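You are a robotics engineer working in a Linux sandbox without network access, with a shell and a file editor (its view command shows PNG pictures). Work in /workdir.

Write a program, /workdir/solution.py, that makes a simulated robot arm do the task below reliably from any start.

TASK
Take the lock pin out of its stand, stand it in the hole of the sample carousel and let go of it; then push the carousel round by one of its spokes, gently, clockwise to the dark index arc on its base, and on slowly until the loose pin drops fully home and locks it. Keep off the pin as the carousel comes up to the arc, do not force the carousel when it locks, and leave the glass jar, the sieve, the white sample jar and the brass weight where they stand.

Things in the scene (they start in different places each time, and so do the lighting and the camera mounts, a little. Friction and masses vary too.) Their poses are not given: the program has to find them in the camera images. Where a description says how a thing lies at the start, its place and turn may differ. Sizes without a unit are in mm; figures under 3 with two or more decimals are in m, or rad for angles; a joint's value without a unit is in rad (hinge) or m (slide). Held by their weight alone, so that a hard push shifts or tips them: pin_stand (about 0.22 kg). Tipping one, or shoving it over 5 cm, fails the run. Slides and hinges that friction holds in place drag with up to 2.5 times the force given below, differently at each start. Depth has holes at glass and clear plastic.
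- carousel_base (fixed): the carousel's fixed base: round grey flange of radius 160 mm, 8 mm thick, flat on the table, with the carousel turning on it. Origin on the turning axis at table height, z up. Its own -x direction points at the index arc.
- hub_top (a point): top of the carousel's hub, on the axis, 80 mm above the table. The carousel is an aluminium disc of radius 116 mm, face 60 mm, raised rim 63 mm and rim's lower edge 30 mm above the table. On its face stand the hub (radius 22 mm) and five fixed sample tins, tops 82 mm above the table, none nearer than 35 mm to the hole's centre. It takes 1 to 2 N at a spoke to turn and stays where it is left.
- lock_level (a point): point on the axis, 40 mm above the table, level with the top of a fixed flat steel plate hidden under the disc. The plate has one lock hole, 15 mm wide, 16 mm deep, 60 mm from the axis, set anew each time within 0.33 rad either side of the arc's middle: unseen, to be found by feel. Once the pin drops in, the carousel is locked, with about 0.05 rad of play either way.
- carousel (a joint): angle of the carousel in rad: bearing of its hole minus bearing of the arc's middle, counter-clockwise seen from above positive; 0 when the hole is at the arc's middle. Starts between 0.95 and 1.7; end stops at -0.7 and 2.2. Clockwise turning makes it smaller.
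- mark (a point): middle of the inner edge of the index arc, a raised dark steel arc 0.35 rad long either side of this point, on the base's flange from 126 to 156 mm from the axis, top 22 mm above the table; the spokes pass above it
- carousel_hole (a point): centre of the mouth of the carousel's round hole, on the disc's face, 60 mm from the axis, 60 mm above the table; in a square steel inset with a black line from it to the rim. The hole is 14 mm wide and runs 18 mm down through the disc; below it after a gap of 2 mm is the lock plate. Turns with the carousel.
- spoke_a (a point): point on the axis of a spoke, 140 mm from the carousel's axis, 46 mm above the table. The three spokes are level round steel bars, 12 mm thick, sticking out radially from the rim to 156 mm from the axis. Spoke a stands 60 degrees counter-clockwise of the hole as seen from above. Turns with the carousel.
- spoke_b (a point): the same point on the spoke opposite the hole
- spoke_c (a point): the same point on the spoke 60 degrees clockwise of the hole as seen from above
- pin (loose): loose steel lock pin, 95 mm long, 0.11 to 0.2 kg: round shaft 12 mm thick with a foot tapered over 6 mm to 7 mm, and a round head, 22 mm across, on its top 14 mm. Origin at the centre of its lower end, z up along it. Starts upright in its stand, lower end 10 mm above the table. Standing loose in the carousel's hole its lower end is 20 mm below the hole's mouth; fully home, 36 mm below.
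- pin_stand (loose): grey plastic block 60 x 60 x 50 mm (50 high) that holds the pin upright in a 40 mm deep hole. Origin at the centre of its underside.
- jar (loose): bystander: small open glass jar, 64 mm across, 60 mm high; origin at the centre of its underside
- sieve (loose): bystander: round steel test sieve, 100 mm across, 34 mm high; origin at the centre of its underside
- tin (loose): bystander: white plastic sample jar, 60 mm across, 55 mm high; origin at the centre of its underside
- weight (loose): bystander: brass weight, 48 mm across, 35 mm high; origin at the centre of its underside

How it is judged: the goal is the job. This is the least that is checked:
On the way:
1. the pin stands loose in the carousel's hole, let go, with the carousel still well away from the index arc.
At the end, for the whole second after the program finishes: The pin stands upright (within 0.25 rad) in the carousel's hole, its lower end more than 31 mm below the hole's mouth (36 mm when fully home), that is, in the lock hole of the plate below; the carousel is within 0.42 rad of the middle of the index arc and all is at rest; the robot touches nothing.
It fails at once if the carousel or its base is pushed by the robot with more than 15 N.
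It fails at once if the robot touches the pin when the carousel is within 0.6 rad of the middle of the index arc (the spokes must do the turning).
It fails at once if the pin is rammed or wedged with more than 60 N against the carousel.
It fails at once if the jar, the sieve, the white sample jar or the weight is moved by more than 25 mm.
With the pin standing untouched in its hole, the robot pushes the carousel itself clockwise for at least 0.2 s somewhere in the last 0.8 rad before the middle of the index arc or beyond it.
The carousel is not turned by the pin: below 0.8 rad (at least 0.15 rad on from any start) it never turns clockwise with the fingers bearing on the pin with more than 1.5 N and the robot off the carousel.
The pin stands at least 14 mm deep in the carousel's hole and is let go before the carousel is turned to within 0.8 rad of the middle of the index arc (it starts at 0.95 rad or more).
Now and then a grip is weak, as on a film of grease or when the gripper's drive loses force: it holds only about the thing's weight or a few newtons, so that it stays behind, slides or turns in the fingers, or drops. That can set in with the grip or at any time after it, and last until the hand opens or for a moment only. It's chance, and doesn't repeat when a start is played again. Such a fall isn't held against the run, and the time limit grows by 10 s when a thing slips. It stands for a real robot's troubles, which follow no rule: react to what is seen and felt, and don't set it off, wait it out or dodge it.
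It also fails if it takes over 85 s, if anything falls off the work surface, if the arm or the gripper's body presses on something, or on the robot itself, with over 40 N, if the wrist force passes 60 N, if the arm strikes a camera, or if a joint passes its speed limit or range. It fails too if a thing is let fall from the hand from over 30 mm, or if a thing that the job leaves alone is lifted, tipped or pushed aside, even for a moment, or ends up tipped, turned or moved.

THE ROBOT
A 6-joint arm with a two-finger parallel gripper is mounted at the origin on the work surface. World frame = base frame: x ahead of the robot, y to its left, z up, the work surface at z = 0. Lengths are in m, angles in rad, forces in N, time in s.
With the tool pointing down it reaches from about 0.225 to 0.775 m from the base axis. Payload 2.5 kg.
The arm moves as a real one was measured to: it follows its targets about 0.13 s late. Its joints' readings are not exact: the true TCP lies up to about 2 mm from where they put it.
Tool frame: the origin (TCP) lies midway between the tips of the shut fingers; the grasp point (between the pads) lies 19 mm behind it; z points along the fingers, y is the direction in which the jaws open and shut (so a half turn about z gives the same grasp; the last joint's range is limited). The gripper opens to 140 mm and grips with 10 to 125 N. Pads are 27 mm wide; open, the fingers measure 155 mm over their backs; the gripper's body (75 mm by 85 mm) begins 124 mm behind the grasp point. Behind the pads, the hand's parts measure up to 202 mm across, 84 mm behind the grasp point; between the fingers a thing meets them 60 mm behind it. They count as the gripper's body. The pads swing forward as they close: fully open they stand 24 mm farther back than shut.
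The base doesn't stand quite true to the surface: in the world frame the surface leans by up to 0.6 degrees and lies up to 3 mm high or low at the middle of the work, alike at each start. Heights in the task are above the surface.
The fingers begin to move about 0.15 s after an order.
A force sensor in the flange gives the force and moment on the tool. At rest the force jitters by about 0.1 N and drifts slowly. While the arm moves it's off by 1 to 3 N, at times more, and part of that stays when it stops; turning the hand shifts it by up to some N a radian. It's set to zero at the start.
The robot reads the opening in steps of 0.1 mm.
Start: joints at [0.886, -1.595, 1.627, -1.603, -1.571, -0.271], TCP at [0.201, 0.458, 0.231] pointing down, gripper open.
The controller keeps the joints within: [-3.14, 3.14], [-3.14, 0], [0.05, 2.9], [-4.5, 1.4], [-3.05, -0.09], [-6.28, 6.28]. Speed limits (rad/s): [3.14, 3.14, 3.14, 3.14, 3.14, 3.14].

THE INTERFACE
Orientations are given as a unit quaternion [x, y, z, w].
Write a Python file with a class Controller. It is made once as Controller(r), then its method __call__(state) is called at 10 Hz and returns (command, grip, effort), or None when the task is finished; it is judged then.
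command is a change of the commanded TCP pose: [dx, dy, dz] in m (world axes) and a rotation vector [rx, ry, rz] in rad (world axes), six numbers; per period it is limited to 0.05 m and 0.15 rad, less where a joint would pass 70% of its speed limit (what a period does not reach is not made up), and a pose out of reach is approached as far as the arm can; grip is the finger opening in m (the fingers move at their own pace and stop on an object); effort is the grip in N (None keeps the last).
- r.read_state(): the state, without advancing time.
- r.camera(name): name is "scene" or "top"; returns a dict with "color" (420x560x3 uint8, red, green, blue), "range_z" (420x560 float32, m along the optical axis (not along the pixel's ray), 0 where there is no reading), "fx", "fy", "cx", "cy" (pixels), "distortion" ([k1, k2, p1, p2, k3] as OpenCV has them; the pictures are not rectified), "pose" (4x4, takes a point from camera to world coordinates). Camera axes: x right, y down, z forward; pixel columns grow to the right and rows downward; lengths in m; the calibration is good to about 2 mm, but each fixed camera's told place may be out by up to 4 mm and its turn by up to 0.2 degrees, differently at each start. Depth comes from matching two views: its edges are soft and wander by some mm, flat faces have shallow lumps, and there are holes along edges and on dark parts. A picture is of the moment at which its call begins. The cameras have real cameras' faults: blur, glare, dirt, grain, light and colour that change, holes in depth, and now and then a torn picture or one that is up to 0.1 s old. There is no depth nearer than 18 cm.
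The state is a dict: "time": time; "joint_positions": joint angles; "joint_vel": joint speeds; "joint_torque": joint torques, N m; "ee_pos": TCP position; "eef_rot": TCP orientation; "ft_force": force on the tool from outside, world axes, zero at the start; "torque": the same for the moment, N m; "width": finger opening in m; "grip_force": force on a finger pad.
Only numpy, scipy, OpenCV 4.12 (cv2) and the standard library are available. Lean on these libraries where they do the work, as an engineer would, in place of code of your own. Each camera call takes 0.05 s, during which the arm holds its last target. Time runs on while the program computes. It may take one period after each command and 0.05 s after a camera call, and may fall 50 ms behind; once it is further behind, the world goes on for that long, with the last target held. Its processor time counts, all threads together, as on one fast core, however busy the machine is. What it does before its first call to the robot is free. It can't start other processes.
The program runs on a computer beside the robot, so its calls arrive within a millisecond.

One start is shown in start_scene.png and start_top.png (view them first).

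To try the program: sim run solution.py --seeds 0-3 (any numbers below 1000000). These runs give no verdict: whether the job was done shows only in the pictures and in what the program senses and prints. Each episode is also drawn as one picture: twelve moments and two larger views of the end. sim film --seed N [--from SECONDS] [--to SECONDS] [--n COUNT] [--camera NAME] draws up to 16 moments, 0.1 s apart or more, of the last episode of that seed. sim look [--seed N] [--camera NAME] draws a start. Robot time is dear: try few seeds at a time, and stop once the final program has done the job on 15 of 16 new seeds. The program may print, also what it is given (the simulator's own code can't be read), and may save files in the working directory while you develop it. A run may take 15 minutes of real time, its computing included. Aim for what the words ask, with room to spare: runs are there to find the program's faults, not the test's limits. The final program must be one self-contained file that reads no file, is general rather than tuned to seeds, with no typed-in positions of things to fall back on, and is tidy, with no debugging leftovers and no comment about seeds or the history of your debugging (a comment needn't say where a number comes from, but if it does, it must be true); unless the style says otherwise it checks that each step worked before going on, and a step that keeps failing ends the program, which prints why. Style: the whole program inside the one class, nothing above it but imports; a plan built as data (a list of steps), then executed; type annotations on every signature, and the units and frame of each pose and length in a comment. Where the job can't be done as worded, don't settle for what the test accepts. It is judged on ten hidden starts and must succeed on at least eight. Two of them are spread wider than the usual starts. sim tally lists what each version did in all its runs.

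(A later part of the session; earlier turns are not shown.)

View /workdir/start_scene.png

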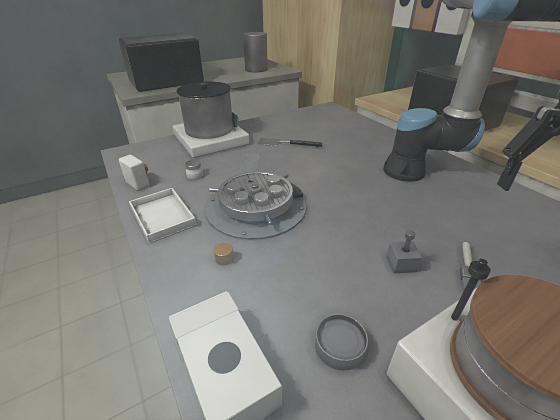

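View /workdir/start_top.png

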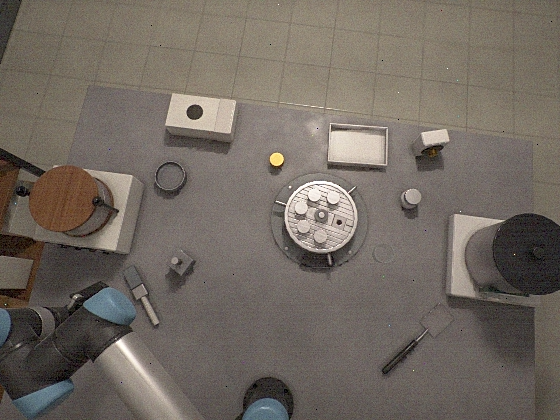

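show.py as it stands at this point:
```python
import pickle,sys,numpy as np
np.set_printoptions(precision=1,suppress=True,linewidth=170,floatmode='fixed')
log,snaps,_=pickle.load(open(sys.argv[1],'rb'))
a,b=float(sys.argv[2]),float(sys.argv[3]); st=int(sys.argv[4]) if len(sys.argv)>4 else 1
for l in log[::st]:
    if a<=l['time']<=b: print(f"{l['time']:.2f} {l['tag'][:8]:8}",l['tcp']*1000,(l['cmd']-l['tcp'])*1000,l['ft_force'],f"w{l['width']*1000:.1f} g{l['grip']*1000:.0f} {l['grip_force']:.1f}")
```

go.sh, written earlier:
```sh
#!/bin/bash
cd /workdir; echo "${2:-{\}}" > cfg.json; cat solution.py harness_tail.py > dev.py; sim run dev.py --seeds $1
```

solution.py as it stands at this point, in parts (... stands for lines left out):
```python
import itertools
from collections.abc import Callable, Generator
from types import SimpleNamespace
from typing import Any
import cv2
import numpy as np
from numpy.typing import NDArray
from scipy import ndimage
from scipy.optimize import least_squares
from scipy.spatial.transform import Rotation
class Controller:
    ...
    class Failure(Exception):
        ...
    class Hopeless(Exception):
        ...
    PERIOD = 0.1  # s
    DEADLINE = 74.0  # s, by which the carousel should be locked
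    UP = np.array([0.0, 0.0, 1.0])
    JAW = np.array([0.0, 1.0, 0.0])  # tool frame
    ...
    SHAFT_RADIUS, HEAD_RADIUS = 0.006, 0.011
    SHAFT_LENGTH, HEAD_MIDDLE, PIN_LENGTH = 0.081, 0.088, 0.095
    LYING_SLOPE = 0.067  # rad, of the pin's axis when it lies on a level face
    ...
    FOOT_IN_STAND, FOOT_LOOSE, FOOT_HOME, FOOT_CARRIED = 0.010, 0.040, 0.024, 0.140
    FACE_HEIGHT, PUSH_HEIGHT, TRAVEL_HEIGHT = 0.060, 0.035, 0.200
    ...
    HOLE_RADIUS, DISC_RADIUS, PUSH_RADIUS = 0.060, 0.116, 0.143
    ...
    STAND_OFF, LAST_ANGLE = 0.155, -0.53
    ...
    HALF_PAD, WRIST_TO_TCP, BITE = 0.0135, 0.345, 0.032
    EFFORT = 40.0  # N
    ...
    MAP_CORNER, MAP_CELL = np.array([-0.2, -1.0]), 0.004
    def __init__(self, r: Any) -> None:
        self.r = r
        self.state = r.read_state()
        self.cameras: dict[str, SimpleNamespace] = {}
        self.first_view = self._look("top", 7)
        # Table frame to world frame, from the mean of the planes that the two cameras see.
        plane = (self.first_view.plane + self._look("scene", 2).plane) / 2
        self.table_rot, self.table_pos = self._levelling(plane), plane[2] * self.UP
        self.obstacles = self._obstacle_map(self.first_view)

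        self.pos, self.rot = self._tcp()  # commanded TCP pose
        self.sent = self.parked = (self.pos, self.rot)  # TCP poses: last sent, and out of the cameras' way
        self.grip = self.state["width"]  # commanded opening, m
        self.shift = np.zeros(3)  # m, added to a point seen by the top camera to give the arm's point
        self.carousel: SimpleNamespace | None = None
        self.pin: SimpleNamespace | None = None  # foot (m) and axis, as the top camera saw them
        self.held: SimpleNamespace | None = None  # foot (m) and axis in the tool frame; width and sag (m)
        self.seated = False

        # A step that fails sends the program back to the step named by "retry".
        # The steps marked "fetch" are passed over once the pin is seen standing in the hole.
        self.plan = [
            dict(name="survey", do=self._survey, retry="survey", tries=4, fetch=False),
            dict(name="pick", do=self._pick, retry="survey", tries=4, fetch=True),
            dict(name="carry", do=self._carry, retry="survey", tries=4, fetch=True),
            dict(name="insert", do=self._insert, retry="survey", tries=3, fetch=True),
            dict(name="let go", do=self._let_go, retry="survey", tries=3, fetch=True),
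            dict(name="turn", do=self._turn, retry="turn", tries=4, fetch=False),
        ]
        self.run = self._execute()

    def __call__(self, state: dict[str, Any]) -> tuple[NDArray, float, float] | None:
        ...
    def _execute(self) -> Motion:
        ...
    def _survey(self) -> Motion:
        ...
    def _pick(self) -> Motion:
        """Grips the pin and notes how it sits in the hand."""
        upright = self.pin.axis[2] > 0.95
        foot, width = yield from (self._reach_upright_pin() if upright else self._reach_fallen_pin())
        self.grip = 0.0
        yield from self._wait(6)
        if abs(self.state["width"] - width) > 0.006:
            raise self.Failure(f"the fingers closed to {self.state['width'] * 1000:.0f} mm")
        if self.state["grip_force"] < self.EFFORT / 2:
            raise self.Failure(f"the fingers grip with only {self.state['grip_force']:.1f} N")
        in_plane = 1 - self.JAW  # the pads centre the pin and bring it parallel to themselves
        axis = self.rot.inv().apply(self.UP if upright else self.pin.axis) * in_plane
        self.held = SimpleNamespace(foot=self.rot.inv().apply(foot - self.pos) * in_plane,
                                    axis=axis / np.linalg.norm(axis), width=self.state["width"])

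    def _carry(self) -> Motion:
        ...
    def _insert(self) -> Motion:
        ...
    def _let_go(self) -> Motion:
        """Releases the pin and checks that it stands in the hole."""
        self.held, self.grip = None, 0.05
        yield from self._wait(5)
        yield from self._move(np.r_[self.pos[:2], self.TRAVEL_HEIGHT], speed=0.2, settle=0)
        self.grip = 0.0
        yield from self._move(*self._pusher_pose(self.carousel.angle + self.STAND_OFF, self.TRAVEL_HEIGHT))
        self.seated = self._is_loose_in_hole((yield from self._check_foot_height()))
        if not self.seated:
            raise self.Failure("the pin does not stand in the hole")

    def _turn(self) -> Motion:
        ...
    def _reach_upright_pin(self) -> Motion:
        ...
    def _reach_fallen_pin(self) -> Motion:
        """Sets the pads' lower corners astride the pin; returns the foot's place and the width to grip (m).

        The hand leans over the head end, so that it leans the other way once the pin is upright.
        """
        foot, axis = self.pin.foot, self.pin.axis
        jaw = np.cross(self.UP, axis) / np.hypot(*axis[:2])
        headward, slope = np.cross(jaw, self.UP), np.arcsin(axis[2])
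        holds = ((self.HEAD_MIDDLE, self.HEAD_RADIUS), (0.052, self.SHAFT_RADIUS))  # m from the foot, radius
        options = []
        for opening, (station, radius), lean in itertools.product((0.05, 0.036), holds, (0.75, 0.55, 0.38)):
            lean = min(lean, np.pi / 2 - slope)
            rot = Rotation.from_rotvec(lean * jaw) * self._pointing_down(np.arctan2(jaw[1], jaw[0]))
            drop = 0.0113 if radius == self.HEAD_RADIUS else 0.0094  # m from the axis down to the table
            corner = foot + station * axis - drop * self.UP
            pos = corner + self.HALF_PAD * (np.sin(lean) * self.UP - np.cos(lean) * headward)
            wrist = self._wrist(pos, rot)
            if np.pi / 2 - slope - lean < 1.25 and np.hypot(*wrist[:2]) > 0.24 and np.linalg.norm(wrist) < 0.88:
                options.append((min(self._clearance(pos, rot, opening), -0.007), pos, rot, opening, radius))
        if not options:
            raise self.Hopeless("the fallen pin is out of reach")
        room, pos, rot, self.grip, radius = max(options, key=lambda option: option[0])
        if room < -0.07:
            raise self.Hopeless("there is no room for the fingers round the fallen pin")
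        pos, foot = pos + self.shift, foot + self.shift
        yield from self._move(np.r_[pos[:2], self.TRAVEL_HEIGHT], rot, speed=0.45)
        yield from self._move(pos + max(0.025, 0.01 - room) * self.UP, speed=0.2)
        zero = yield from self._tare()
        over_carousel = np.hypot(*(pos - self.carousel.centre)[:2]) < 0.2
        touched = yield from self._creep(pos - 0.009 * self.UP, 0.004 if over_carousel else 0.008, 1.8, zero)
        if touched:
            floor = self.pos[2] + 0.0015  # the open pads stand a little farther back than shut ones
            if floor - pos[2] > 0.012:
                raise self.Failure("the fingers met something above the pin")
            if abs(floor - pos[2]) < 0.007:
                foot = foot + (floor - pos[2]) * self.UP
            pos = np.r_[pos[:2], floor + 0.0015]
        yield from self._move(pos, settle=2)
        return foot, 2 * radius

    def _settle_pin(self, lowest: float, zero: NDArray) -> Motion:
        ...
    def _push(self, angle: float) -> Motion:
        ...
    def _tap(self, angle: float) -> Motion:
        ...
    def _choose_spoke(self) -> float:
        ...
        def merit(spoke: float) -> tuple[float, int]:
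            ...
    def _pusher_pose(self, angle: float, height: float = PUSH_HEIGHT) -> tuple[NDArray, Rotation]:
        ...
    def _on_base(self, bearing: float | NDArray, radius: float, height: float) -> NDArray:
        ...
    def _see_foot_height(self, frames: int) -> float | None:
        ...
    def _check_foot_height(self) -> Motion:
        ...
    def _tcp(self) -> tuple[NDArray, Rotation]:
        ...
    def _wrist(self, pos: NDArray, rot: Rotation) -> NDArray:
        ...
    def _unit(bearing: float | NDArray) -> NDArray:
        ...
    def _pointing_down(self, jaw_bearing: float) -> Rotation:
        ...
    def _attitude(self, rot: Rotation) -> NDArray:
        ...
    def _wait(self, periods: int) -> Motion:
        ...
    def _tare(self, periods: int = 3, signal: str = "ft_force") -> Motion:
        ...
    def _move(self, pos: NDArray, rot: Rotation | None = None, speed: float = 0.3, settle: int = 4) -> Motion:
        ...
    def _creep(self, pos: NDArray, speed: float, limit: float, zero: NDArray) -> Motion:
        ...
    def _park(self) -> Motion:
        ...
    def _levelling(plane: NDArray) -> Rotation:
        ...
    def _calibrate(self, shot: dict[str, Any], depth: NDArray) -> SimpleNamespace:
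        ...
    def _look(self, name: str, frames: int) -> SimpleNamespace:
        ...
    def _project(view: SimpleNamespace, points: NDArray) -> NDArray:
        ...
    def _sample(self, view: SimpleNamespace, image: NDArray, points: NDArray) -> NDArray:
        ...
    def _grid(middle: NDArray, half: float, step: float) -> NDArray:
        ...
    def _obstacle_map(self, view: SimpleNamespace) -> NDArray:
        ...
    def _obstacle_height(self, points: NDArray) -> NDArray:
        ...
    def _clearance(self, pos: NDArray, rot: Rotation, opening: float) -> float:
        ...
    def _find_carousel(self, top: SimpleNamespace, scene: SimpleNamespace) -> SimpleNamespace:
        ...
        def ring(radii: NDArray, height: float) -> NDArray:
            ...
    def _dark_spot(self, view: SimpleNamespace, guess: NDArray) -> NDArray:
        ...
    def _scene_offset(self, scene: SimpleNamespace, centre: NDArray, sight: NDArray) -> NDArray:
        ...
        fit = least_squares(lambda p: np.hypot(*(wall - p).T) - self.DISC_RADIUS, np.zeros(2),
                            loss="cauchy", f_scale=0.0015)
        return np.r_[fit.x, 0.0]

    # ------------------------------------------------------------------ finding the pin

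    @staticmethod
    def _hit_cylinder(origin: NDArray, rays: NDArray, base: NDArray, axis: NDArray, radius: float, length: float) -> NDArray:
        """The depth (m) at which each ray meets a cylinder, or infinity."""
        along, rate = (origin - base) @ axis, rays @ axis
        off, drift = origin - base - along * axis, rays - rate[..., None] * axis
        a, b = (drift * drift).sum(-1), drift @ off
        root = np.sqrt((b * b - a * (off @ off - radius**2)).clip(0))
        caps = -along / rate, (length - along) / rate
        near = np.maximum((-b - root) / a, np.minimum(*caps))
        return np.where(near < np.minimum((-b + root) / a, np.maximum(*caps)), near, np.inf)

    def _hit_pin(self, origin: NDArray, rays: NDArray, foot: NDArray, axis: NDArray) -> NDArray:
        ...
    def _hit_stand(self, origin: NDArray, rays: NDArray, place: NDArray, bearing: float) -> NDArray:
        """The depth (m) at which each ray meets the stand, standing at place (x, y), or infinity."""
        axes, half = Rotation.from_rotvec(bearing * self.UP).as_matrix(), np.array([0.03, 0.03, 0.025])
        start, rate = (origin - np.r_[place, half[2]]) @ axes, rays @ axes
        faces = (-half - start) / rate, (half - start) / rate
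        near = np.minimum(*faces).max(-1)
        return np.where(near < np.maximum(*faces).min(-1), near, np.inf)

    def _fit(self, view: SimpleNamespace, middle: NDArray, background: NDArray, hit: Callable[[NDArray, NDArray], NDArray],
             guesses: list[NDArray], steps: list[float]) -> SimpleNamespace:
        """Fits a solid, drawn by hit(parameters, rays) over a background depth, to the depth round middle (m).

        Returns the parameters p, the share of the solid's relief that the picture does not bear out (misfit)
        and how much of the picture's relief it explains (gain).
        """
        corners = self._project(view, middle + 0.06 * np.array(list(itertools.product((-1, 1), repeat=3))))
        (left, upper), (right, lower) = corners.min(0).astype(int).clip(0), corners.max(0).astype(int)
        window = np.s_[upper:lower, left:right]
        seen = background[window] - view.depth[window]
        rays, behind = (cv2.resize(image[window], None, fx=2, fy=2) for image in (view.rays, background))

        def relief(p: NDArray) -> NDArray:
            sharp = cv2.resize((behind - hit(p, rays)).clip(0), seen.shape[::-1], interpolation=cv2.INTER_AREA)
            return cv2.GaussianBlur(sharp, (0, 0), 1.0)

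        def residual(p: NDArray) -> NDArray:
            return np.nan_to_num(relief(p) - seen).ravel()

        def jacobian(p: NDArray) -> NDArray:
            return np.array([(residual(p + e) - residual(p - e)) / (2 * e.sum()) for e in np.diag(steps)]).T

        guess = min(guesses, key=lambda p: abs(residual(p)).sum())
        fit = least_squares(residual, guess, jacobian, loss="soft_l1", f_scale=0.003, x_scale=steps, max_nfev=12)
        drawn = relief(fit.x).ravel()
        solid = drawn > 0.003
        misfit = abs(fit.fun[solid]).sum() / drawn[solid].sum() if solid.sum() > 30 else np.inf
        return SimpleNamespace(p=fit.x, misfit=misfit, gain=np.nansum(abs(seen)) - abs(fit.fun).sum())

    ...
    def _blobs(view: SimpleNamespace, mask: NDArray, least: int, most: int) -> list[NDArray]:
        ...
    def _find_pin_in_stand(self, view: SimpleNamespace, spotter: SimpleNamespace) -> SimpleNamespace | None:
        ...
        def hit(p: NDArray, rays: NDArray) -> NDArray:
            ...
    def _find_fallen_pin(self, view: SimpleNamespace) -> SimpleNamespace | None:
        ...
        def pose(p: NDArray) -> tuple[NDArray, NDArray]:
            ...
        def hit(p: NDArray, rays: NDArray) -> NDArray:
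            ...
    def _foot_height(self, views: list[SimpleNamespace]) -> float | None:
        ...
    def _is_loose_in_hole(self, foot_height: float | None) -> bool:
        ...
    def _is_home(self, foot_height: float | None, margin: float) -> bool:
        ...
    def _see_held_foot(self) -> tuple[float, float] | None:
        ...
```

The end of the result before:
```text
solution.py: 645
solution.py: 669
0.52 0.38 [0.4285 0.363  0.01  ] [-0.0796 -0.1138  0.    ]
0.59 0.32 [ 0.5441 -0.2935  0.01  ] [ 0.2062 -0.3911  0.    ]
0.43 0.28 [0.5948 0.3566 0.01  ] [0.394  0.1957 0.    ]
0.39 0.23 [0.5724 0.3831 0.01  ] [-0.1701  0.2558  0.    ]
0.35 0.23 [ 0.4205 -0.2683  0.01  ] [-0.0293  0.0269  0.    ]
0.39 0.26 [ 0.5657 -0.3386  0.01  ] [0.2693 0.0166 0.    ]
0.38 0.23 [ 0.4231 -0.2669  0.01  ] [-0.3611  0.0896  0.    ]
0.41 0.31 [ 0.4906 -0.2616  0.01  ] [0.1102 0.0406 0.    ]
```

```bash
cd /workdir; python3 - <<'E'
s=open('solution.py').read()
def rep(a,b):
    global s
    assert s.count(a)==1,(s.count(a),a)
    s=s.replace(a,b)
rep("""    def _hit_cylinder(origin: NDArray, rays: NDArray, base: NDArray, axis: NDArray, radius: float, length: float) -> NDArray:""","""    def _hit_cylinder(origin: NDArray, rays: NDArray, base: NDArray, axis: NDArray,
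                      radius: float, length: float) -> NDArray:""")
rep("""background: NDArray, hit: Callable[[NDArray, NDArray], NDArray],
             guesses:""","""background: NDArray,
             hit: Callable[[NDArray, NDArray], NDArray], guesses:""")
open('solution.py','w').write(s)
E
awk 'length>120{print FILENAME": "FNR}' solution.py; f() { ./go.sh "$@" | grep -v -e drawn -e printed; }; f 23-25 '{"drop":["carry",1.3]}'; f 26-27 '{"drop":["carry",2.1]}'
```

```text
seed 23: ran (75.71 s, 0.36 s of it while the program computed)
  peaks (forces smoothed over 0.04 s; joint_speed as a share of its limit): {'wrist_N': 5.81, 'joint_speed': 0.59}
    /workdir/data/run11322.pkl
    [0.5-0.5] survey angle 1.46 c [0.5757 0.0927] pin namespace(foot=array([ 0.5306, -0.4329,  0.01  ]), axis=array([0., 0., 1.])) seated False
    [0.5-9.5] pick shift [1.3828 2.102  0.    ] namespace(foot=array([ 0.   , -0.   ,  0.056]), axis=array([-0.,  0., -1.]), width=0.020263999999999997)
    11.4 s: step 'carry' failed: the pin slipped out of the fingers
      fit [ 0.5277 -0.316   0.0088  1.6111  0.0865] 0.16 1.61
      fit [ 0.6994  0.1339  0.0266  1.1457 -0.8326] 0.43 0.21
      fit [ 0.5282 -0.3173  0.0078  1.6278  0.0624] 0.18 1.41
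    [11.4-15.8] survey angle 1.46 c [0.5761 0.0922] pin namespace(foot=array([ 0.5309, -0.3646,  0.0046]), axis=array([-0.0569,  0.9961,  0.0669])) seated False
    [15.8-25.5] pick shift [1.3828 2.102  0.    ] namespace(foot=array([-0.0534,  0.    ,  0.057 ]), axis=array([ 0.6844, -0.    , -0.7291]), width=0.018923)
      held [  0.0119 137.    ]
    [29.9-37.4] insert foot-hole [ -0.1844   1.2138 -16.1587] pecks 1
      foot height [37.5, 37.9]
      push 71.2 -0.229 over the lock
      foot height [24.3, 22.9]
      tap 71.4 -0.229 home
      foot height [24.5, 22.5]
    [42.5-73.9] turn angle -0.229 spoke 1.05
    73.9 s: the pin is home and the carousel is locked.
seed 24: ran (76.56 s, 0.61 s of it while the program computed)
  peaks (forces smoothed over 0.04 s; joint_speed as a share of its limit): {'wrist_N': 4.03, 'joint_speed': 0.68}
    /workdir/data/run23496.pkl
    [0.6-0.6] survey angle 1.50 c [ 0.57   -0.1174] pin namespace(foot=array([ 0.4334, -0.3763,  0.01  ]), axis=array([0., 0., 1.])) seated False
    [0.6-9.3] pick shift [0. 0. 0.] namespace(foot=array([0.   , 0.   , 0.056]), axis=array([-0., -0., -1.]), width=0.020263999999999997)
    11.2 s: step 'carry' failed: the pin slipped out of the fingers
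      fit [ 0.5034 -0.2774  0.013   0.8499  0.1744] 0.18 1.67
      fit [ 0.5036 -0.2767  0.0138  0.866   0.1612] 0.16 1.7
    [11.2-15.8] survey angle 1.51 c [ 0.5703 -0.1176] pin namespace(foot=array([ 0.4732, -0.3125,  0.0061]), axis=array([0.6394, 0.7519, 0.1605])) seated False
    [15.8-29.1] pick shift [0. 0. 0.] namespace(foot=array([-0.03  ,  0.    ,  0.0272]), axis=array([ 0.7576, -0.    , -0.6528]), width=0.008343999999999999)
      held [ -2. 135.]
    [32.8-41.4] insert foot-hole [ -0.4387  -3.0796 -17.4714] pecks 1
      foot height [36.5, 36.2]
      push 72.1 -0.241 over the lock
      foot height [21.4, 21.1]
      tap 72.3 -0.241 home
      foot height [23.5, 20.2]
    [47.0-74.8] turn angle -0.241 spoke 1.05
    74.8 s: the pin is home and the carousel is locked.
seed 25: ran (70.05 s, 0.45 s of it while the program computed)
  peaks (forces smoothed over 0.04 s; joint_speed as a share of its limit): {'wrist_N': 3.85, 'joint_speed': 0.6}
    /workdir/data/run46779.pkl
    [0.5-0.5] survey angle 1.03 c [ 0.614  -0.0388] pin namespace(foot=array([0.609 , 0.2053, 0.01  ]), axis=array([0., 0., 1.])) seated False
    [0.5-8.4] pick shift [0. 0. 0.] namespace(foot=array([0.   , 0.   , 0.056]), axis=array([-0., -0., -1.]), width=0.020263999999999997)
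    10.3 s: step 'carry' failed: the pin slipped out of the fingers
      fit [ 0.651   0.0964  0.0026 -3.0358 -0.041 ] 0.49 0.25
      fit [ 0.5203  0.1348  0.0075 -2.379   0.0457] 0.18 1.32
      fit [ 0.737  -0.0557  0.0306 -0.2268 -0.8608] 0.45 0.18
      fit [ 0.6444  0.0762  0.0131  0.9992 -0.3598] 0.32 0.25
      fit [ 0.5206  0.1351  0.0075 -2.3516  0.062 ] 0.18 1.32
    [10.3-14.5] survey angle 1.03 c [ 0.6134 -0.0384] pin namespace(foot=array([0.554 , 0.1688, 0.0043]), axis=array([-0.7023, -0.7088,  0.0669])) seated False
    [14.5-24.8] pick shift [0. 0. 0.] namespace(foot=array([0.0219, 0.    , 0.0381]), axis=array([-0.6844,  0.    , -0.7291]), width=0.008492999999999999)
      held [-12.6996 131.    ]
      held [ -1.4353 131.    ]
    [29.8-49.2] insert foot-hole [ -2.3352   2.6683 -11.884 ] pecks 6
      foot height [36.9, 38.5]
      push 65.5 0.195 over the lock
      foot height [20.3, 22.0]
      tap 65.8 0.195 home
      foot height [20.2, 20.7]
    [52.2-68.2] turn angle 0.195 spoke 1.05
    68.2 s: the pin is home and the carousel is locked.
3 run
seed 26: ran (57.74 s, 1.09 s of it while the program computed)
  peaks (forces smoothed over 0.04 s; joint_speed as a share of its limit): {'wrist_N': 3.43, 'joint_speed': 0.65}
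    /workdir/data/run52176.pkl
    [0.5-0.5] survey angle 1.36 c [ 0.5256 -0.1166] pin namespace(foot=array([0.4348, 0.2295, 0.01  ]), axis=array([0., 0., 1.])) seated False
    [0.5-8.0] pick shift [0. 0. 0.] namespace(foot=array([-0.   , -0.   ,  0.056]), axis=array([ 0.,  0., -1.]), width=0.020114999999999997)
    10.7 s: step 'carry' failed: the pin slipped out of the fingers
      fit [ 0.4891 -0.1281  0.0677 -1.7597  0.0548] 0.22 1.21
      fit [ 0.4893 -0.1293  0.0684 -1.7514  0.0386] 0.23 1.3
    [10.7-15.1] survey angle 1.36 c [ 0.5252 -0.1165] pin namespace(foot=array([ 0.4978, -0.0827,  0.0652]), axis=array([-0.1793, -0.9815,  0.0669])) seated False
    22.0 s: step 'pick' failed: the fingers met something above the pin
      fit [ 0.5811 -0.2284  0.0224  0.0105 -0.5852] 0.43 0.25
      fit [ 0.4894 -0.1287  0.0679 -1.7217  0.0455] 0.24 1.2
      fit [ 0.7792 -0.1429  0.0028  0.5412 -0.1028] 0.38 0.36
      fit [ 0.4895 -0.1281  0.0682 -1.7388  0.0702] 0.24 1.32
    [22.0-26.7] survey angle 1.37 c [ 0.5253 -0.1162] pin namespace(foot=array([ 0.4975, -0.0814,  0.0648]), axis=array([-0.1668, -0.9835,  0.0701])) seated False
    34.0 s: step 'pick' failed: the fingers met something above the pin
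      fit [ 0.4895 -0.1292  0.0682 -1.7299  0.0302] 0.23 1.31
      fit [ 0.4892 -0.1285  0.0689 -1.7376  0.0482] 0.19 1.34
    [34.0-38.6] survey angle 1.37 c [ 0.5253 -0.1163] pin namespace(foot=array([ 0.4971, -0.0818,  0.0666]), axis=array([-0.1658, -0.985 ,  0.0482])) seated False
    45.2 s: step 'pick' failed: the fingers met something above the pin
      fit [ 0.4897 -0.1282  0.0676 -1.7556  0.0486] 0.24 1.21
      fit [ 0.7778 -0.1373  0.0023 -1.6286 -0.073 ] 0.46 0.39
      fit [ 0.4891 -0.1291  0.0682 -1.7606  0.06  ] 0.21 1.3
    [45.2-49.8] survey angle 1.37 c [ 0.5252 -0.1166] pin namespace(foot=array([ 0.4981, -0.0826,  0.065 ]), axis=array([-0.1883, -0.9798,  0.0669])) seated False
    56.4 s: step 'pick' failed: the fingers met something above the pin
    Giving up.
seed 27: ran (51.07 s, 0.17 s of it while the program computed)
  peaks (forces smoothed over 0.04 s; joint_speed as a share of its limit): {'wrist_N': 2.28, 'joint_speed': 0.67}
    /workdir/data/run21810.pkl
    [0.5-0.5] survey angle 1.17 c [ 0.6177 -0.0705] pin namespace(foot=array([ 0.3985, -0.224 ,  0.01  ]), axis=array([0., 0., 1.])) seated False
    [0.5-8.9] pick shift [0. 0. 0.] namespace(foot=array([ 0.   , -0.   ,  0.056]), axis=array([-0.,  0., -1.]), width=0.020114999999999997)
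      held None
    11.9 s: step 'insert' failed: the pin slipped out of the fingers
      foot height [37.1, 36.3]
    [11.9-15.6] survey angle 1.17 c [ 0.6168 -0.0699] pin None seated True
      push 46.6 -0.21 over the lock
      foot height [23.5, 21.5]
      tap 46.8 -0.21 home
      foot height [21.5, 20.9]
    [15.6-49.3] turn angle -0.210 spoke 1.05
    49.3 s: the pin is home and the carousel is locked.
2 run
```

```bash
cd /workdir; python3 show.py data/run52176.pkl 20 22.3 2; python3 show.py data/run52176.pkl 32.8 34.2 2; python3 show.py data/run46779.pkl 22.5 25 2; python3 - <<'E'
import pickle,numpy as np,cv2
from solution import Controller as C
log,snaps,(cams,car)=pickle.load(open('data/run52176.pkl','rb'))
c=cams['top']; s=[s for s in snaps if s[1]=='top'][3]
g=C._grid(car.centre+[0,0,.07],.14,.0004); uv=C._project(c,g)
im=cv2.cvtColor(cv2.remap(s[4],uv,None,cv2.INTER_CUBIC),8)
l=min(log,key=lambda l:abs(l['time']-21.8))
from scipy.spatial.transform import Rotation as R
r=R.from_quat(l['eef_rot']); w=l['width']/2
for y in (w,w+.008,-w,-w-.008):
  for x in (-.0135,.0135):
    for z in (0,-.02):
      p=l['tcp']+r.apply([x,y,z]); q=((p-g[0,0])[:2]/.0004).astype(int); cv2.circle(im,(int(q[1]),int(q[0])),3,(0,0,255) if z==0 else (0,255,0),-1)
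cv2.imwrite('pics/h.png',im)
E
```

View /workdir/pics/h.png

```text
20.18 pick     [ 483.8 -159.3   93.2] [ 0.0  0.0 -0.8] [0.2 1.4 0.9] w36.1 g36 0.0
20.38 pick     [ 483.8 -159.3   92.5] [-0.0  0.0 -0.9] [0.5 1.1 0.7] w36.1 g36 0.0
20.57 pick     [ 483.8 -159.3   91.6] [ 0.0  0.0 -0.8] [0.0 1.8 0.3] w36.1 g36 0.0
20.77 pick     [ 483.8 -159.3   90.9] [ 0.0 -0.0 -0.9] [0.2 1.3 0.0] w36.1 g36 0.0
20.98 pick     [ 483.8 -159.3   90.0] [ 0.0  0.0 -0.8] [0.3 1.3 0.1] w36.1 g36 0.0
21.18 pick     [ 483.8 -159.3   89.2] [ 0.0  0.0 -0.8] [0.3 1.6 0.6] w36.1 g36 0.0
21.38 pick     [ 483.8 -159.3   88.4] [ 0.0 -0.0 -0.8] [0.2 1.3 0.6] w36.1 g36 0.0
21.57 pick     [ 483.8 -159.3   87.7] [-0.0  0.0 -0.9] [0.1 1.2 0.4] w36.1 g36 0.0
21.77 pick     [ 483.8 -159.3   86.9] [-0.0  0.0 -0.9] [0.4 0.8 0.0] w36.1 g36 0.0
21.98 survey   [ 483.8 -159.3   86.1] [0.0 0.0 0.0] [0.3 1.3 1.9] w36.1 g50 0.6
22.18 survey   [ 483.8 -159.3   86.0] [-0.0  0.0  0.1] [0.0 1.2 0.1] w45.9 g50 0.0
32.82 pick     [ 484.4 -158.2   88.8] [ 0.0 -0.0 -0.8] [0.1 1.5 1.0] w50.1 g50 0.0
33.02 pick     [ 484.4 -158.2   88.0] [ 0.0  0.0 -0.8] [0.3 1.3 0.8] w50.1 g50 0.0
33.22 pick     [ 484.4 -158.2   87.2] [ 0.0 -0.0 -0.8] [0.1 1.0 0.6] w50.1 g50 0.0
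33.42 pick     [ 484.4 -158.2   86.5] [ 0.0 -0.0 -0.8] [0.3 0.8 0.2] w50.1 g50 0.0
33.62 pick     [ 484.4 -158.2   85.7] [ 0.0  0.0 -0.8] [0.7 1.0 0.2] w50.1 g50 0.0
33.82 pick     [ 484.4 -158.2   84.9] [ 0.0  0.0 -0.8] [0.6 0.9 0.8] w50.1 g50 0.0
34.02 survey   [ 484.4 -158.2   84.1] [0.0 0.0 0.0] [0.6 1.0 1.7] w50.1 g64 0.5
22.65 pick     [524.4 139.0  18.7] [ 0.0  0.0 -0.9] [-0.6 -0.2  0.8] w50.1 g50 0.0
22.85 pick     [524.4 139.0  17.9] [ 0.0 -0.0 -0.9] [-0.2  0.5  1.0] w50.1 g50 0.0
23.05 pick     [524.4 139.0  17.1] [-0.0  0.0 -0.9] [-0.6  0.9  0.3] w50.1 g50 0.0
23.25 pick     [524.4 139.0  16.3] [ 0.0 -0.0 -0.9] [-0.3  0.3  0.0] w50.1 g50 0.0
23.45 pick     [524.4 139.0  15.5] [-0.0  0.0 -0.9] [0.3 0.3 0.9] w50.1 g50 0.0
23.65 pick     [524.4 139.0  14.7] [ 0.0  0.0 -0.9] [-0.3  0.3  0.8] w50.1 g50 0.0
23.85 pick     [524.4 139.0  14.3] [-0.0 -0.0  3.0] [-0.6  1.1  0.9] w50.1 g50 0.3
24.05 pick     [524.4 138.9  16.8] [-0.0  0.0  0.5] [-0.6  0.6  0.5] w50.1 g50 0.0
24.25 pick     [524.4 139.0  17.3] [-0.0 -0.0  0.0] [-0.3  0.0 -0.1] w50.1 g0 0.0
24.45 pick     [524.4 139.0  17.3] [ 0.0 -0.0 -0.0] [-0.2  0.1  0.3] w15.2 g0 0.0
24.65 pick     [524.5 139.0  17.5] [-0.1 -0.0 -0.2] [-0.2 -0.2  1.6] w8.5 g0 40.5
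24.85 carry    [524.4 138.9  17.7] [0.0 0.0 9.7] [-0.1  0.2 -2.0] w8.5 g0 40.3
```

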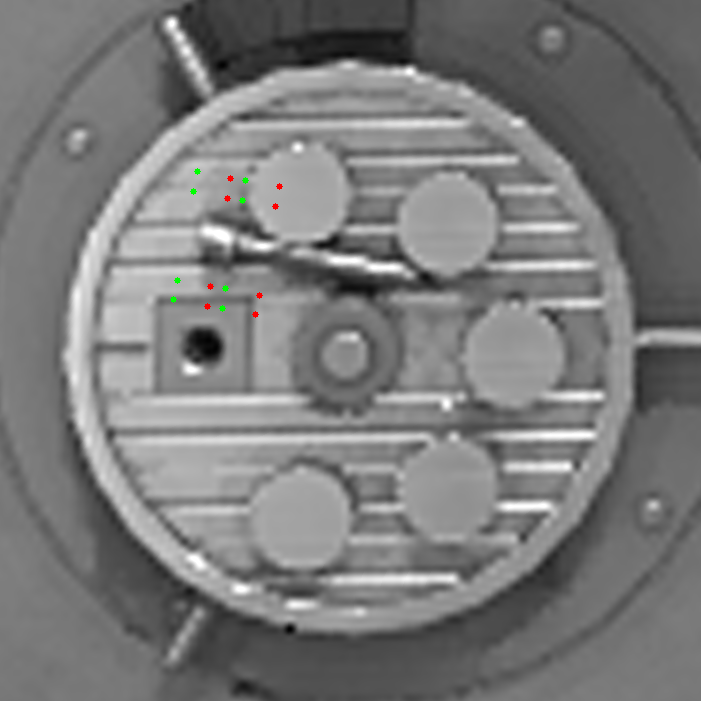

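```bash
cd /workdir; python3 - <<'E'
s=open('solution.py').read()
def rep(a,b):
    global s
    assert s.count(a)==1,(s.count(a),a)
    s=s.replace(a,b)
rep("""        holds = ((self.HEAD_MIDDLE, self.HEAD_RADIUS), (0.052, self.SHAFT_RADIUS))  # m from the foot, radius
        options = []
        for opening, (station, radius), lean in itertools.product((0.05, 0.036), holds, (0.75, 0.55, 0.38)):
""","""        options = []
        for opening, station, lean in itertools.product((0.05, 0.036), self.stations, (0.75, 0.55, 0.38)):
            radius = self.HEAD_RADIUS if station > self.SHAFT_LENGTH else self.SHAFT_RADIUS
""")
rep("""                options.append((min(self._clearance(pos, rot, opening), -0.007), pos, rot, opening, radius))
        if not options:
            raise self.Hopeless("the fallen pin is out of reach")
        room, pos, rot, self.grip, radius = max(options, key=lambda option: option[0])
""","""                room = min(self._clearance(pos, rot, opening), -0.007)  # the bare floor gives about this
                options.append((room + radius / 2, room, pos, rot, opening, station, radius))  # favours the head
        if not options:
            raise self.Hopeless("no hold on the fallen pin is within reach")
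        _, room, pos, rot, self.grip, station, radius = max(options, key=lambda option: option[0])
""")
rep("""                raise self.Failure("the fingers met something above the pin")
""","""                self.stations.remove(station)
                raise self.Failure("the fingers met something above the pin")
""")
rep("""        self.seated = False

""","""        self.stations = [self.HEAD_MIDDLE, 0.099, 0.052]  # m from the foot: untried holds on a fallen pin
        self.seated = False

""")
open('solution.py','w').write(s)
E
awk 'length>120{print FILENAME": "FNR}' solution.py; f() { ./go.sh "$@" | grep -v -e drawn -e printed; }; f 26-26 '{"drop":["carry",2.1]}'
```

```text
seed 26: ran (85.16 s, 0.41 s of it while the program computed)
  peaks (forces smoothed over 0.04 s; joint_speed as a share of its limit): {'wrist_N': 3.91, 'joint_speed': 0.58}
    /workdir/data/run1365.pkl
    [0.5-0.5] survey angle 1.36 c [ 0.5256 -0.1166] pin namespace(foot=array([0.4348, 0.2295, 0.01  ]), axis=array([0., 0., 1.])) seated False
    8.0 s: step 'pick' failed: the fingers grip with only 13.1 N
    [8.0-11.6] survey angle 1.36 c [ 0.5253 -0.1165] pin namespace(foot=array([0.4348, 0.2295, 0.01  ]), axis=array([0., 0., 1.])) seated False
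    [11.6-19.2] pick shift [0. 0. 0.] namespace(foot=array([-0.   , -0.   ,  0.056]), axis=array([ 0.,  0., -1.]), width=0.020114999999999997)
    21.9 s: step 'carry' failed: the pin slipped out of the fingers
      fit [ 0.4615 -0.1734  0.0689 -0.1553  0.0629] 0.17 2.01
      fit [ 0.4615 -0.1736  0.0691 -0.1559  0.0278] 0.16 2.01
    [21.9-26.4] survey angle 1.36 c [ 0.5253 -0.1166] pin namespace(foot=array([ 0.4146, -0.1662,  0.0678]), axis=array([ 0.9875, -0.1552,  0.0278])) seated False
    [26.4-38.8] pick shift [0. 0. 0.] namespace(foot=array([-0.0559, -0.    ,  0.0546]), axis=array([ 0.7125,  0.    , -0.7017]), width=0.018923)
      held [ -7.4393 144.    ]
    [42.0-56.6] insert foot-hole [  5.3917  -0.0126 -25.5224] pecks 4
      foot height [35.9, 38.1]
      push 80.7 -0.183 over the lock
      foot height [23.4, 21.2]
      tap 80.9 -0.183 home
      foot height [24.0, 19.9]
    [62.1-83.4] turn angle -0.183 spoke 1.05
    83.4 s: the pin is home and the carousel is locked.
1 run
```

```bash
cd /workdir; python3 - <<'E'
s=open('solution.py').read()
def rep(a,b):
    global s
    assert s.count(a)==1,(s.count(a),a)
    s=s.replace(a,b)
rep("""        self.grip = 0.0
        yield from self._wait(6)
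        if abs(self.state["width"] - width) > 0.006:
            raise self.Failure(f"the fingers closed to {self.state['width'] * 1000:.0f} mm")
        if self.state["grip_force"] < self.EFFORT / 2:
            raise self.Failure(f"the fingers grip with only {self.state['grip_force']:.1f} N")
""","""        for _ in range(2):
            self.grip = 0.0
            yield from self._wait(6)
            if abs(self.state["width"] - width) > 0.006:
                raise self.Failure(f"the fingers closed to {self.state['width'] * 1000:.0f} mm")
            if self.state["grip_force"] > self.EFFORT / 2:
                break
            print(f"{self.state['time']:.1f} s: the fingers grip with only {self.state['grip_force']:.1f} N")
            self.grip = width + 0.014
            yield from self._wait(5)
        else:
            raise self.Failure("the grip stays weak")
""")
open('solution.py','w').write(s)
E
f() { ./go.sh "$@" | grep -v -e drawn -e printed; }; f 26-26 '{"drop":["carry",2.1]}'
```

```text
seed 26: ran (78.96 s, 0.36 s of it while the program computed)
  peaks (forces smoothed over 0.04 s; joint_speed as a share of its limit): {'wrist_N': 13.5, 'joint_speed': 0.66}
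    /workdir/data/run12325.pkl
    [0.5-0.5] survey angle 1.36 c [ 0.5256 -0.1166] pin namespace(foot=array([0.4348, 0.2295, 0.01  ]), axis=array([0., 0., 1.])) seated False
    [0.5-8.0] pick shift [0. 0. 0.] namespace(foot=array([-0.   , -0.   ,  0.056]), axis=array([ 0.,  0., -1.]), width=0.020114999999999997)
    10.7 s: step 'carry' failed: the pin slipped out of the fingers
      fit [ 0.4894 -0.1291  0.0685 -1.7381  0.0545] 0.24 1.26
      fit [ 0.4889 -0.1288  0.0686 -1.7359  0.0414] 0.24 1.31
    [10.7-15.1] survey angle 1.36 c [ 0.5256 -0.1165] pin namespace(foot=array([ 0.4967, -0.082 ,  0.0666]), axis=array([-0.1642, -0.9856,  0.0414])) seated False
    [15.1-26.2] pick shift [0. 0. 0.] namespace(foot=array([0.0628, 0.    , 0.0632]), axis=array([-0.7029, -0.    , -0.7113]), width=0.017432999999999997)
      held [ 11.4274 133.    ]
      held [  2.4819 129.    ]
    77.7 s: step 'insert' failed: the hole was not found by feel
    Giving up.
1 run
```

```bash
cd /workdir; cat > hv2.py <<'E'
import pickle,sys,glob,numpy as np,cv2,os
from types import SimpleNamespace as N
from solution import Controller as C
from scipy import ndimage
np.set_printoptions(precision=1,suppress=True)
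c=C.__new__(C); ims=[]
def V(cams,s):
    k=cams[s[1]]; d=s[3].astype(float); return N(**vars(k),depth=d,gray=s[4],points=k.origin+k.rays*d[...,None])
for f in sorted(glob.glob('data/run*.pkl'),key=os.path.getmtime):
    log,snaps,(cams,car)=pickle.load(open(f,'rb'))
    top,sc=V(cams,snaps[2]),V(cams,snaps[3]); c.carousel=None; car=c._find_carousel(top,sc)
    M=np.array([np.cross(c.UP,car.sight)[:2],car.sight[:2]])
    s=[s for s in snaps if s[0]=='carry']
    if not s: continue
    s=s[-1]; v=V(cams,s); l=min(log,key=lambda l:abs(l['time']-s[2]['time']))
    k=[l for l in log if l['tag']=='insert' and l['time']>s[2]['time']]
    P=v.points[(v.points[...,2]>.11)&(v.points[...,2]<min(.17,l['tcp'][2]-.025))]; Q=(P-car.in_scene)[:,:2]@M.T; m=(abs(Q[:,0])<.03)&(abs(Q[:,1])<.05)
    print(f[8:-4].ljust(6),m.sum(),np.percentile(Q[m,1],[10,25,50])*1e3 if m.sum() else None,'final move',M@(k[-1]['tcp']-l['tcp'])[:2]*1e3,'w',round(l['width']*1e3,1))
    if f[8:-4] in('12325','25808','46779','1365'):
        u,w=C._project(v,(car.in_scene+[0,0,.11])[None])[0].astype(int); ims.append(cv2.resize(s[4][w-35:w+45,u-35:u+35],None,fx=5,fy=5,interpolation=cv2.INTER_CUBIC))
cv2.imwrite('pics/h.png',np.hstack(ims))
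E
python3 hv2.py; python3 show.py data/run12325.pkl 31 50 4
```

View /workdir/pics/h.png

```text
0      25 [-7.7 -7.  -4.6] final move [1.  1.5] w 20.0
21914  41 [-5.5 -4.6 -3.4] final move [-0.9 -0.9] w 20.1
64628  20 [-5.2 -3.2 -1.5] final move [ 0.2 -0.2] w 8.9
30535  30 [-6.  -5.7 -3. ] final move [0.9 0.2] w 20.1
64081  31 [-2.6 -1.7  0.5] final move [-1.  -0.6] w 20.1
20090  44 [-5.8 -5.  -2.9] final move [ 0.2 -0.1] w 20.1
23987  32 [-4.8 -4.4 -3.5] final move [ 0.3 -1.6] w 18.9
32904  39 [-1.8 -1.4 -0.4] final move [-1.2 -0.8] w 20.1
52900  33 [-6.3 -4.9 -2.6] final move [1.3 0.1] w 20.1
58555  44 [-7.9 -7.  -6. ] final move [ 0.1 -0.4] w 20.0
21435  27 [-6.9 -5.6 -3. ] final move [2.2 0.1] w 20.0
51048  32 [-6.2 -5.1 -2.1] final move [ 1.5 -0.4] w 20.1
10911  30 [-9.7 -8.5 -7.5] final move [0.9 0.4] w 20.1
58792  24 [-3.9 -2.2 -1.2] final move [-0.2  0.1] w 20.1
1982   33 [-6.  -4.9 -3.8] final move [ 2.8 -0. ] w 20.1
60364  30 [-6.3 -4.5 -2.6] final move [ 2.2 -0.2] w 20.3
5318   45 [-6.9 -5.5 -1.5] final move [2. 0.] w 19.5
60197  28 [-8.  -7.5 -6.1] final move [-0.6  0.3] w 20.3
42621  29 [-3.7 -2.7 -0.3] final move [0.8 4.1] w 20.0
25808  24 [-9.3 -7.8 -5.7] final move [0.5 4.6] w 18.8
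9297   20 [-6.8 -6.5 -5.4] final move [-5.6  1.8] w 8.6
46779  25 [-6.  -5.5 -4. ] final move [-1.9 -1.4] w 8.5
23496  12 [-8.9 -7.9 -5.7] final move [2.7 3. ] w 8.3
11322  35 [-3.9 -2.2 -0.4] final move [-0.4 -1.1] w 18.9
31.06 insert   [ 524.3 -176.6  205.9] [ -0.7   0.4 -26.6] [ 0.6  0.9 -0.8] w17.3 g0 38.4
31.46 insert   [ 523.1 -175.9  168.1] [ 0.2 -0.1 -1.1] [ 0.4  0.3 -1.9] w17.3 g0 38.4
31.86 insert   [ 523.2 -176.0  166.8] [ 0.1 -0.1  0.3] [ 0.9  0.3 -1.2] w17.3 g0 38.4
32.26 insert   [ 523.2 -175.9  166.3] [ 0.1 -0.1 -0.8] [ 0.6  0.5 -2.1] w17.3 g0 38.4
32.66 insert   [ 523.1 -175.9  164.1] [ 0.1 -0.1 -0.8] [ 0.2  0.2 -1.0] w17.3 g0 38.4
33.06 insert   [ 523.1 -176.0  162.1] [ 0.1 -0.1 -0.7] [ 0.7 -0.2 -0.4] w17.3 g0 38.4
33.46 insert   [ 523.0 -176.0  160.1] [ 0.1 -0.1 -0.9] [ 0.8 -0.1 -1.5] w17.3 g0 38.4
33.86 insert   [ 523.0 -176.0  158.0] [ 0.2 -0.1 -0.9] [ 0.9 -0.3 -1.3] w17.3 g0 38.4
34.26 insert   [ 523.0 -176.1  155.8] [ 0.1 -0.1 -0.9] [ 0.7 -0.2 -1.5] w17.3 g0 38.4
34.66 insert   [ 523.0 -176.1  153.6] [ 0.1 -0.1 -0.9] [ 0.6 -0.2 -1.4] w17.3 g0 38.4
35.06 insert   [ 523.0 -176.1  151.6] [ 0.1 -0.1 -0.9] [ 0.5  0.1 -1.2] w17.3 g0 38.4
35.46 insert   [ 523.0 -176.1  149.4] [ 0.1 -0.1 -0.9] [ 0.3  0.0 -1.1] w17.3 g0 38.4
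35.86 insert   [ 523.2 -176.4  148.7] [-0.3  0.1 -0.5] [ 0.2 -0.1  3.4] w17.3 g0 39.0
36.26 insert   [ 522.7 -176.3  149.5] [ 0.1 -0.1  1.7] [ 0.8 -0.3 -1.4] w17.3 g0 38.5
36.66 insert   [ 522.7 -176.3  150.9] [-0.3 -1.1  0.3] [ 0.8 -0.1 -1.5] w17.3 g0 38.5
37.06 insert   [ 521.5 -179.1  150.9] [-0.3 -1.2  0.3] [ 1.0  0.1 -1.1] w17.3 g0 38.5
37.46 insert   [ 521.0 -180.2  150.4] [ 0.1 -0.1 -0.9] [ 0.6 -0.1 -1.6] w17.3 g0 38.5
37.86 insert   [ 521.2 -180.3  148.8] [-0.1  0.0 -0.7] [ 0.1 -0.1  1.8] w17.3 g0 39.0
38.26 insert   [ 521.2 -180.4  148.8] [-0.2  0.1  2.4] [0.1 0.1 0.7] w17.3 g0 38.9
38.66 insert   [ 520.9 -180.2  150.8] [ 0.1 -0.1  0.3] [ 0.5  0.0 -1.8] w17.3 g0 38.5
39.06 insert   [ 522.7 -180.1  150.8] [2.3 0.0 0.3] [ 0.6  0.5 -2.0] w17.3 g0 38.5
39.46 insert   [ 525.7 -179.9  150.8] [ 0.2 -0.1 -0.2] [ 0.4  0.5 -2.0] w17.3 g0 38.5
39.86 insert   [ 525.8 -179.9  149.3] [ 0.1 -0.1 -0.9] [ 0.6  0.6 -2.0] w17.3 g0 38.5
40.26 insert   [ 526.2 -180.1  148.7] [-0.2  0.2 -0.4] [0.2 0.5 3.3] w17.3 g0 39.2
40.66 insert   [ 525.8 -179.9  150.5] [ 0.1 -0.1  0.7] [ 0.6  0.6 -1.5] w17.3 g0 38.5
41.06 insert   [ 525.9 -179.7  150.9] [1.1 1.8 0.3] [ 0.6  0.3 -1.3] w17.3 g0 38.5
41.46 insert   [ 527.8 -176.0  150.9] [0.3 0.3 0.3] [ 0.6  0.6 -1.4] w17.3 g0 38.5
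41.86 insert   [ 528.0 -175.6  149.9] [ 0.1 -0.1 -0.8] [ 0.4  0.2 -1.7] w17.3 g0 38.5
42.26 insert   [ 528.3 -175.9  148.7] [-0.3  0.1 -0.6] [ 0.1 -0.0  3.7] w17.3 g0 39.1
42.66 insert   [ 528.0 -175.9  148.8] [-0.1  0.1  2.4] [ 0.0 -0.5  0.7] w17.3 g0 38.9
43.06 insert   [ 527.7 -175.8  150.9] [ 0.1 -0.1  0.3] [ 0.2  0.1 -1.6] w17.1 g0 38.5
43.46 insert   [ 526.6 -173.9  150.9] [-1.2  2.1  0.3] [ 0.6 -0.1 -1.9] w17.1 g0 38.6
43.86 insert   [ 525.3 -171.7  150.8] [ 0.1 -0.1 -0.7] [ 0.7 -0.0 -1.5] w17.1 g0 38.6
44.26 insert   [ 525.4 -171.7  149.0] [ 0.0 -0.0 -0.8] [ 0.4 -0.0  0.5] w17.1 g0 38.8
44.66 insert   [ 525.7 -171.9  148.5] [-0.3  0.2  1.3] [0.2 0.1 3.6] w17.3 g0 39.2
45.06 insert   [ 525.3 -171.7  150.7] [ 0.1 -0.0  0.3] [ 0.6  0.1 -2.0] w17.1 g0 38.6
45.46 insert   [ 524.4 -171.7  150.7] [-1.9 -0.2  0.3] [ 1.1 -0.0 -2.4] w17.1 g0 38.6
45.86 insert   [ 520.8 -171.9  150.7] [-0.2 -0.1  0.3] [ 0.9  0.7 -1.7] w17.1 g0 38.6
46.26 insert   [ 520.5 -171.9  149.7] [ 0.1 -0.1 -0.8] [ 0.7  0.3 -1.6] w17.1 g0 38.6
46.66 insert   [ 520.8 -172.1  148.7] [-0.2  0.1 -0.4] [0.5 0.6 3.1] w17.1 g0 39.1
47.06 insert   [ 520.5 -171.9  150.5] [ 0.1 -0.1  0.7] [ 0.5  0.3 -1.1] w17.1 g0 38.6
47.46 insert   [ 520.4 -172.1  150.8] [-0.6 -1.6  0.3] [ 0.8  0.7 -1.7] w17.1 g0 38.6
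47.86 insert   [ 518.9 -175.2  150.8] [-0.4 -1.1  0.3] [ 0.7  0.0 -2.0] w17.1 g0 38.6
48.26 insert   [ 518.4 -176.3  150.4] [ 0.1 -0.1 -0.8] [ 0.7  0.3 -1.9] w17.1 g0 38.6
48.66 insert   [ 518.6 -176.4  148.8] [-0.1  0.0 -0.6] [0.9 0.3 1.8] w17.1 g0 39.0
49.06 insert   [ 518.4 -176.3  149.4] [ 0.1 -0.1  1.7] [ 0.9  0.4 -1.7] w17.1 g0 38.5
49.46 insert   [ 518.4 -176.2  150.9] [ 0.2 -1.3  0.3] [ 0.4  0.0 -1.9] w17.1 g0 38.6
49.86 insert   [ 518.6 -179.6  150.9] [ 0.3 -2.6  0.3] [ 0.1  0.1 -1.4] w17.1 g0 38.6
Traceback (most recent call last):
  File "/workdir/hv2.py", line 18, in <module>
    print(f[8:-4].ljust(6),m.sum(),np.percentile(Q[m,1],[10,25,50])*1e3 if m.sum() else None,'final move',M@(k[-1]['tcp']-l['tcp'])[:2]*1e3,'w',round(l['width']*1e3,1))
                                                                                                             ~^^^^
IndexError: list index out of range
```

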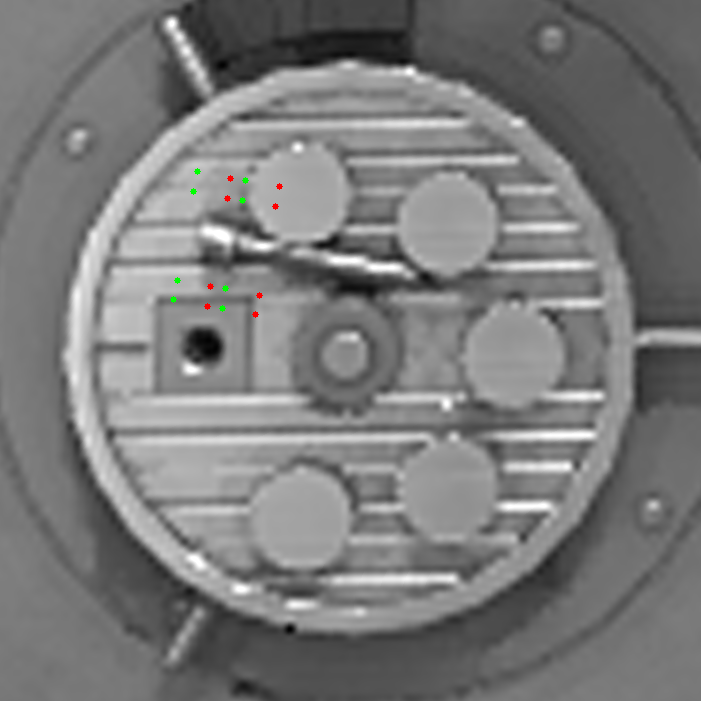

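```bash
cd /workdir; sed -i 's/^    P=v.points/    if not k: continue\n    P=v.points/' hv2.py; python3 hv2.py | tail -3
```

View /workdir/pics/h.png

```text
11322  35 [-3.9 -2.2 -0.4] final move [-0.4 -1.1] w 18.9
1365   18 [-6.7 -6.2 -2.6] final move [10.5 -2.4] w 18.8
12325  27 [-24.3 -22.5 -21. ] final move [-1.8  0.1] w 17.3
```

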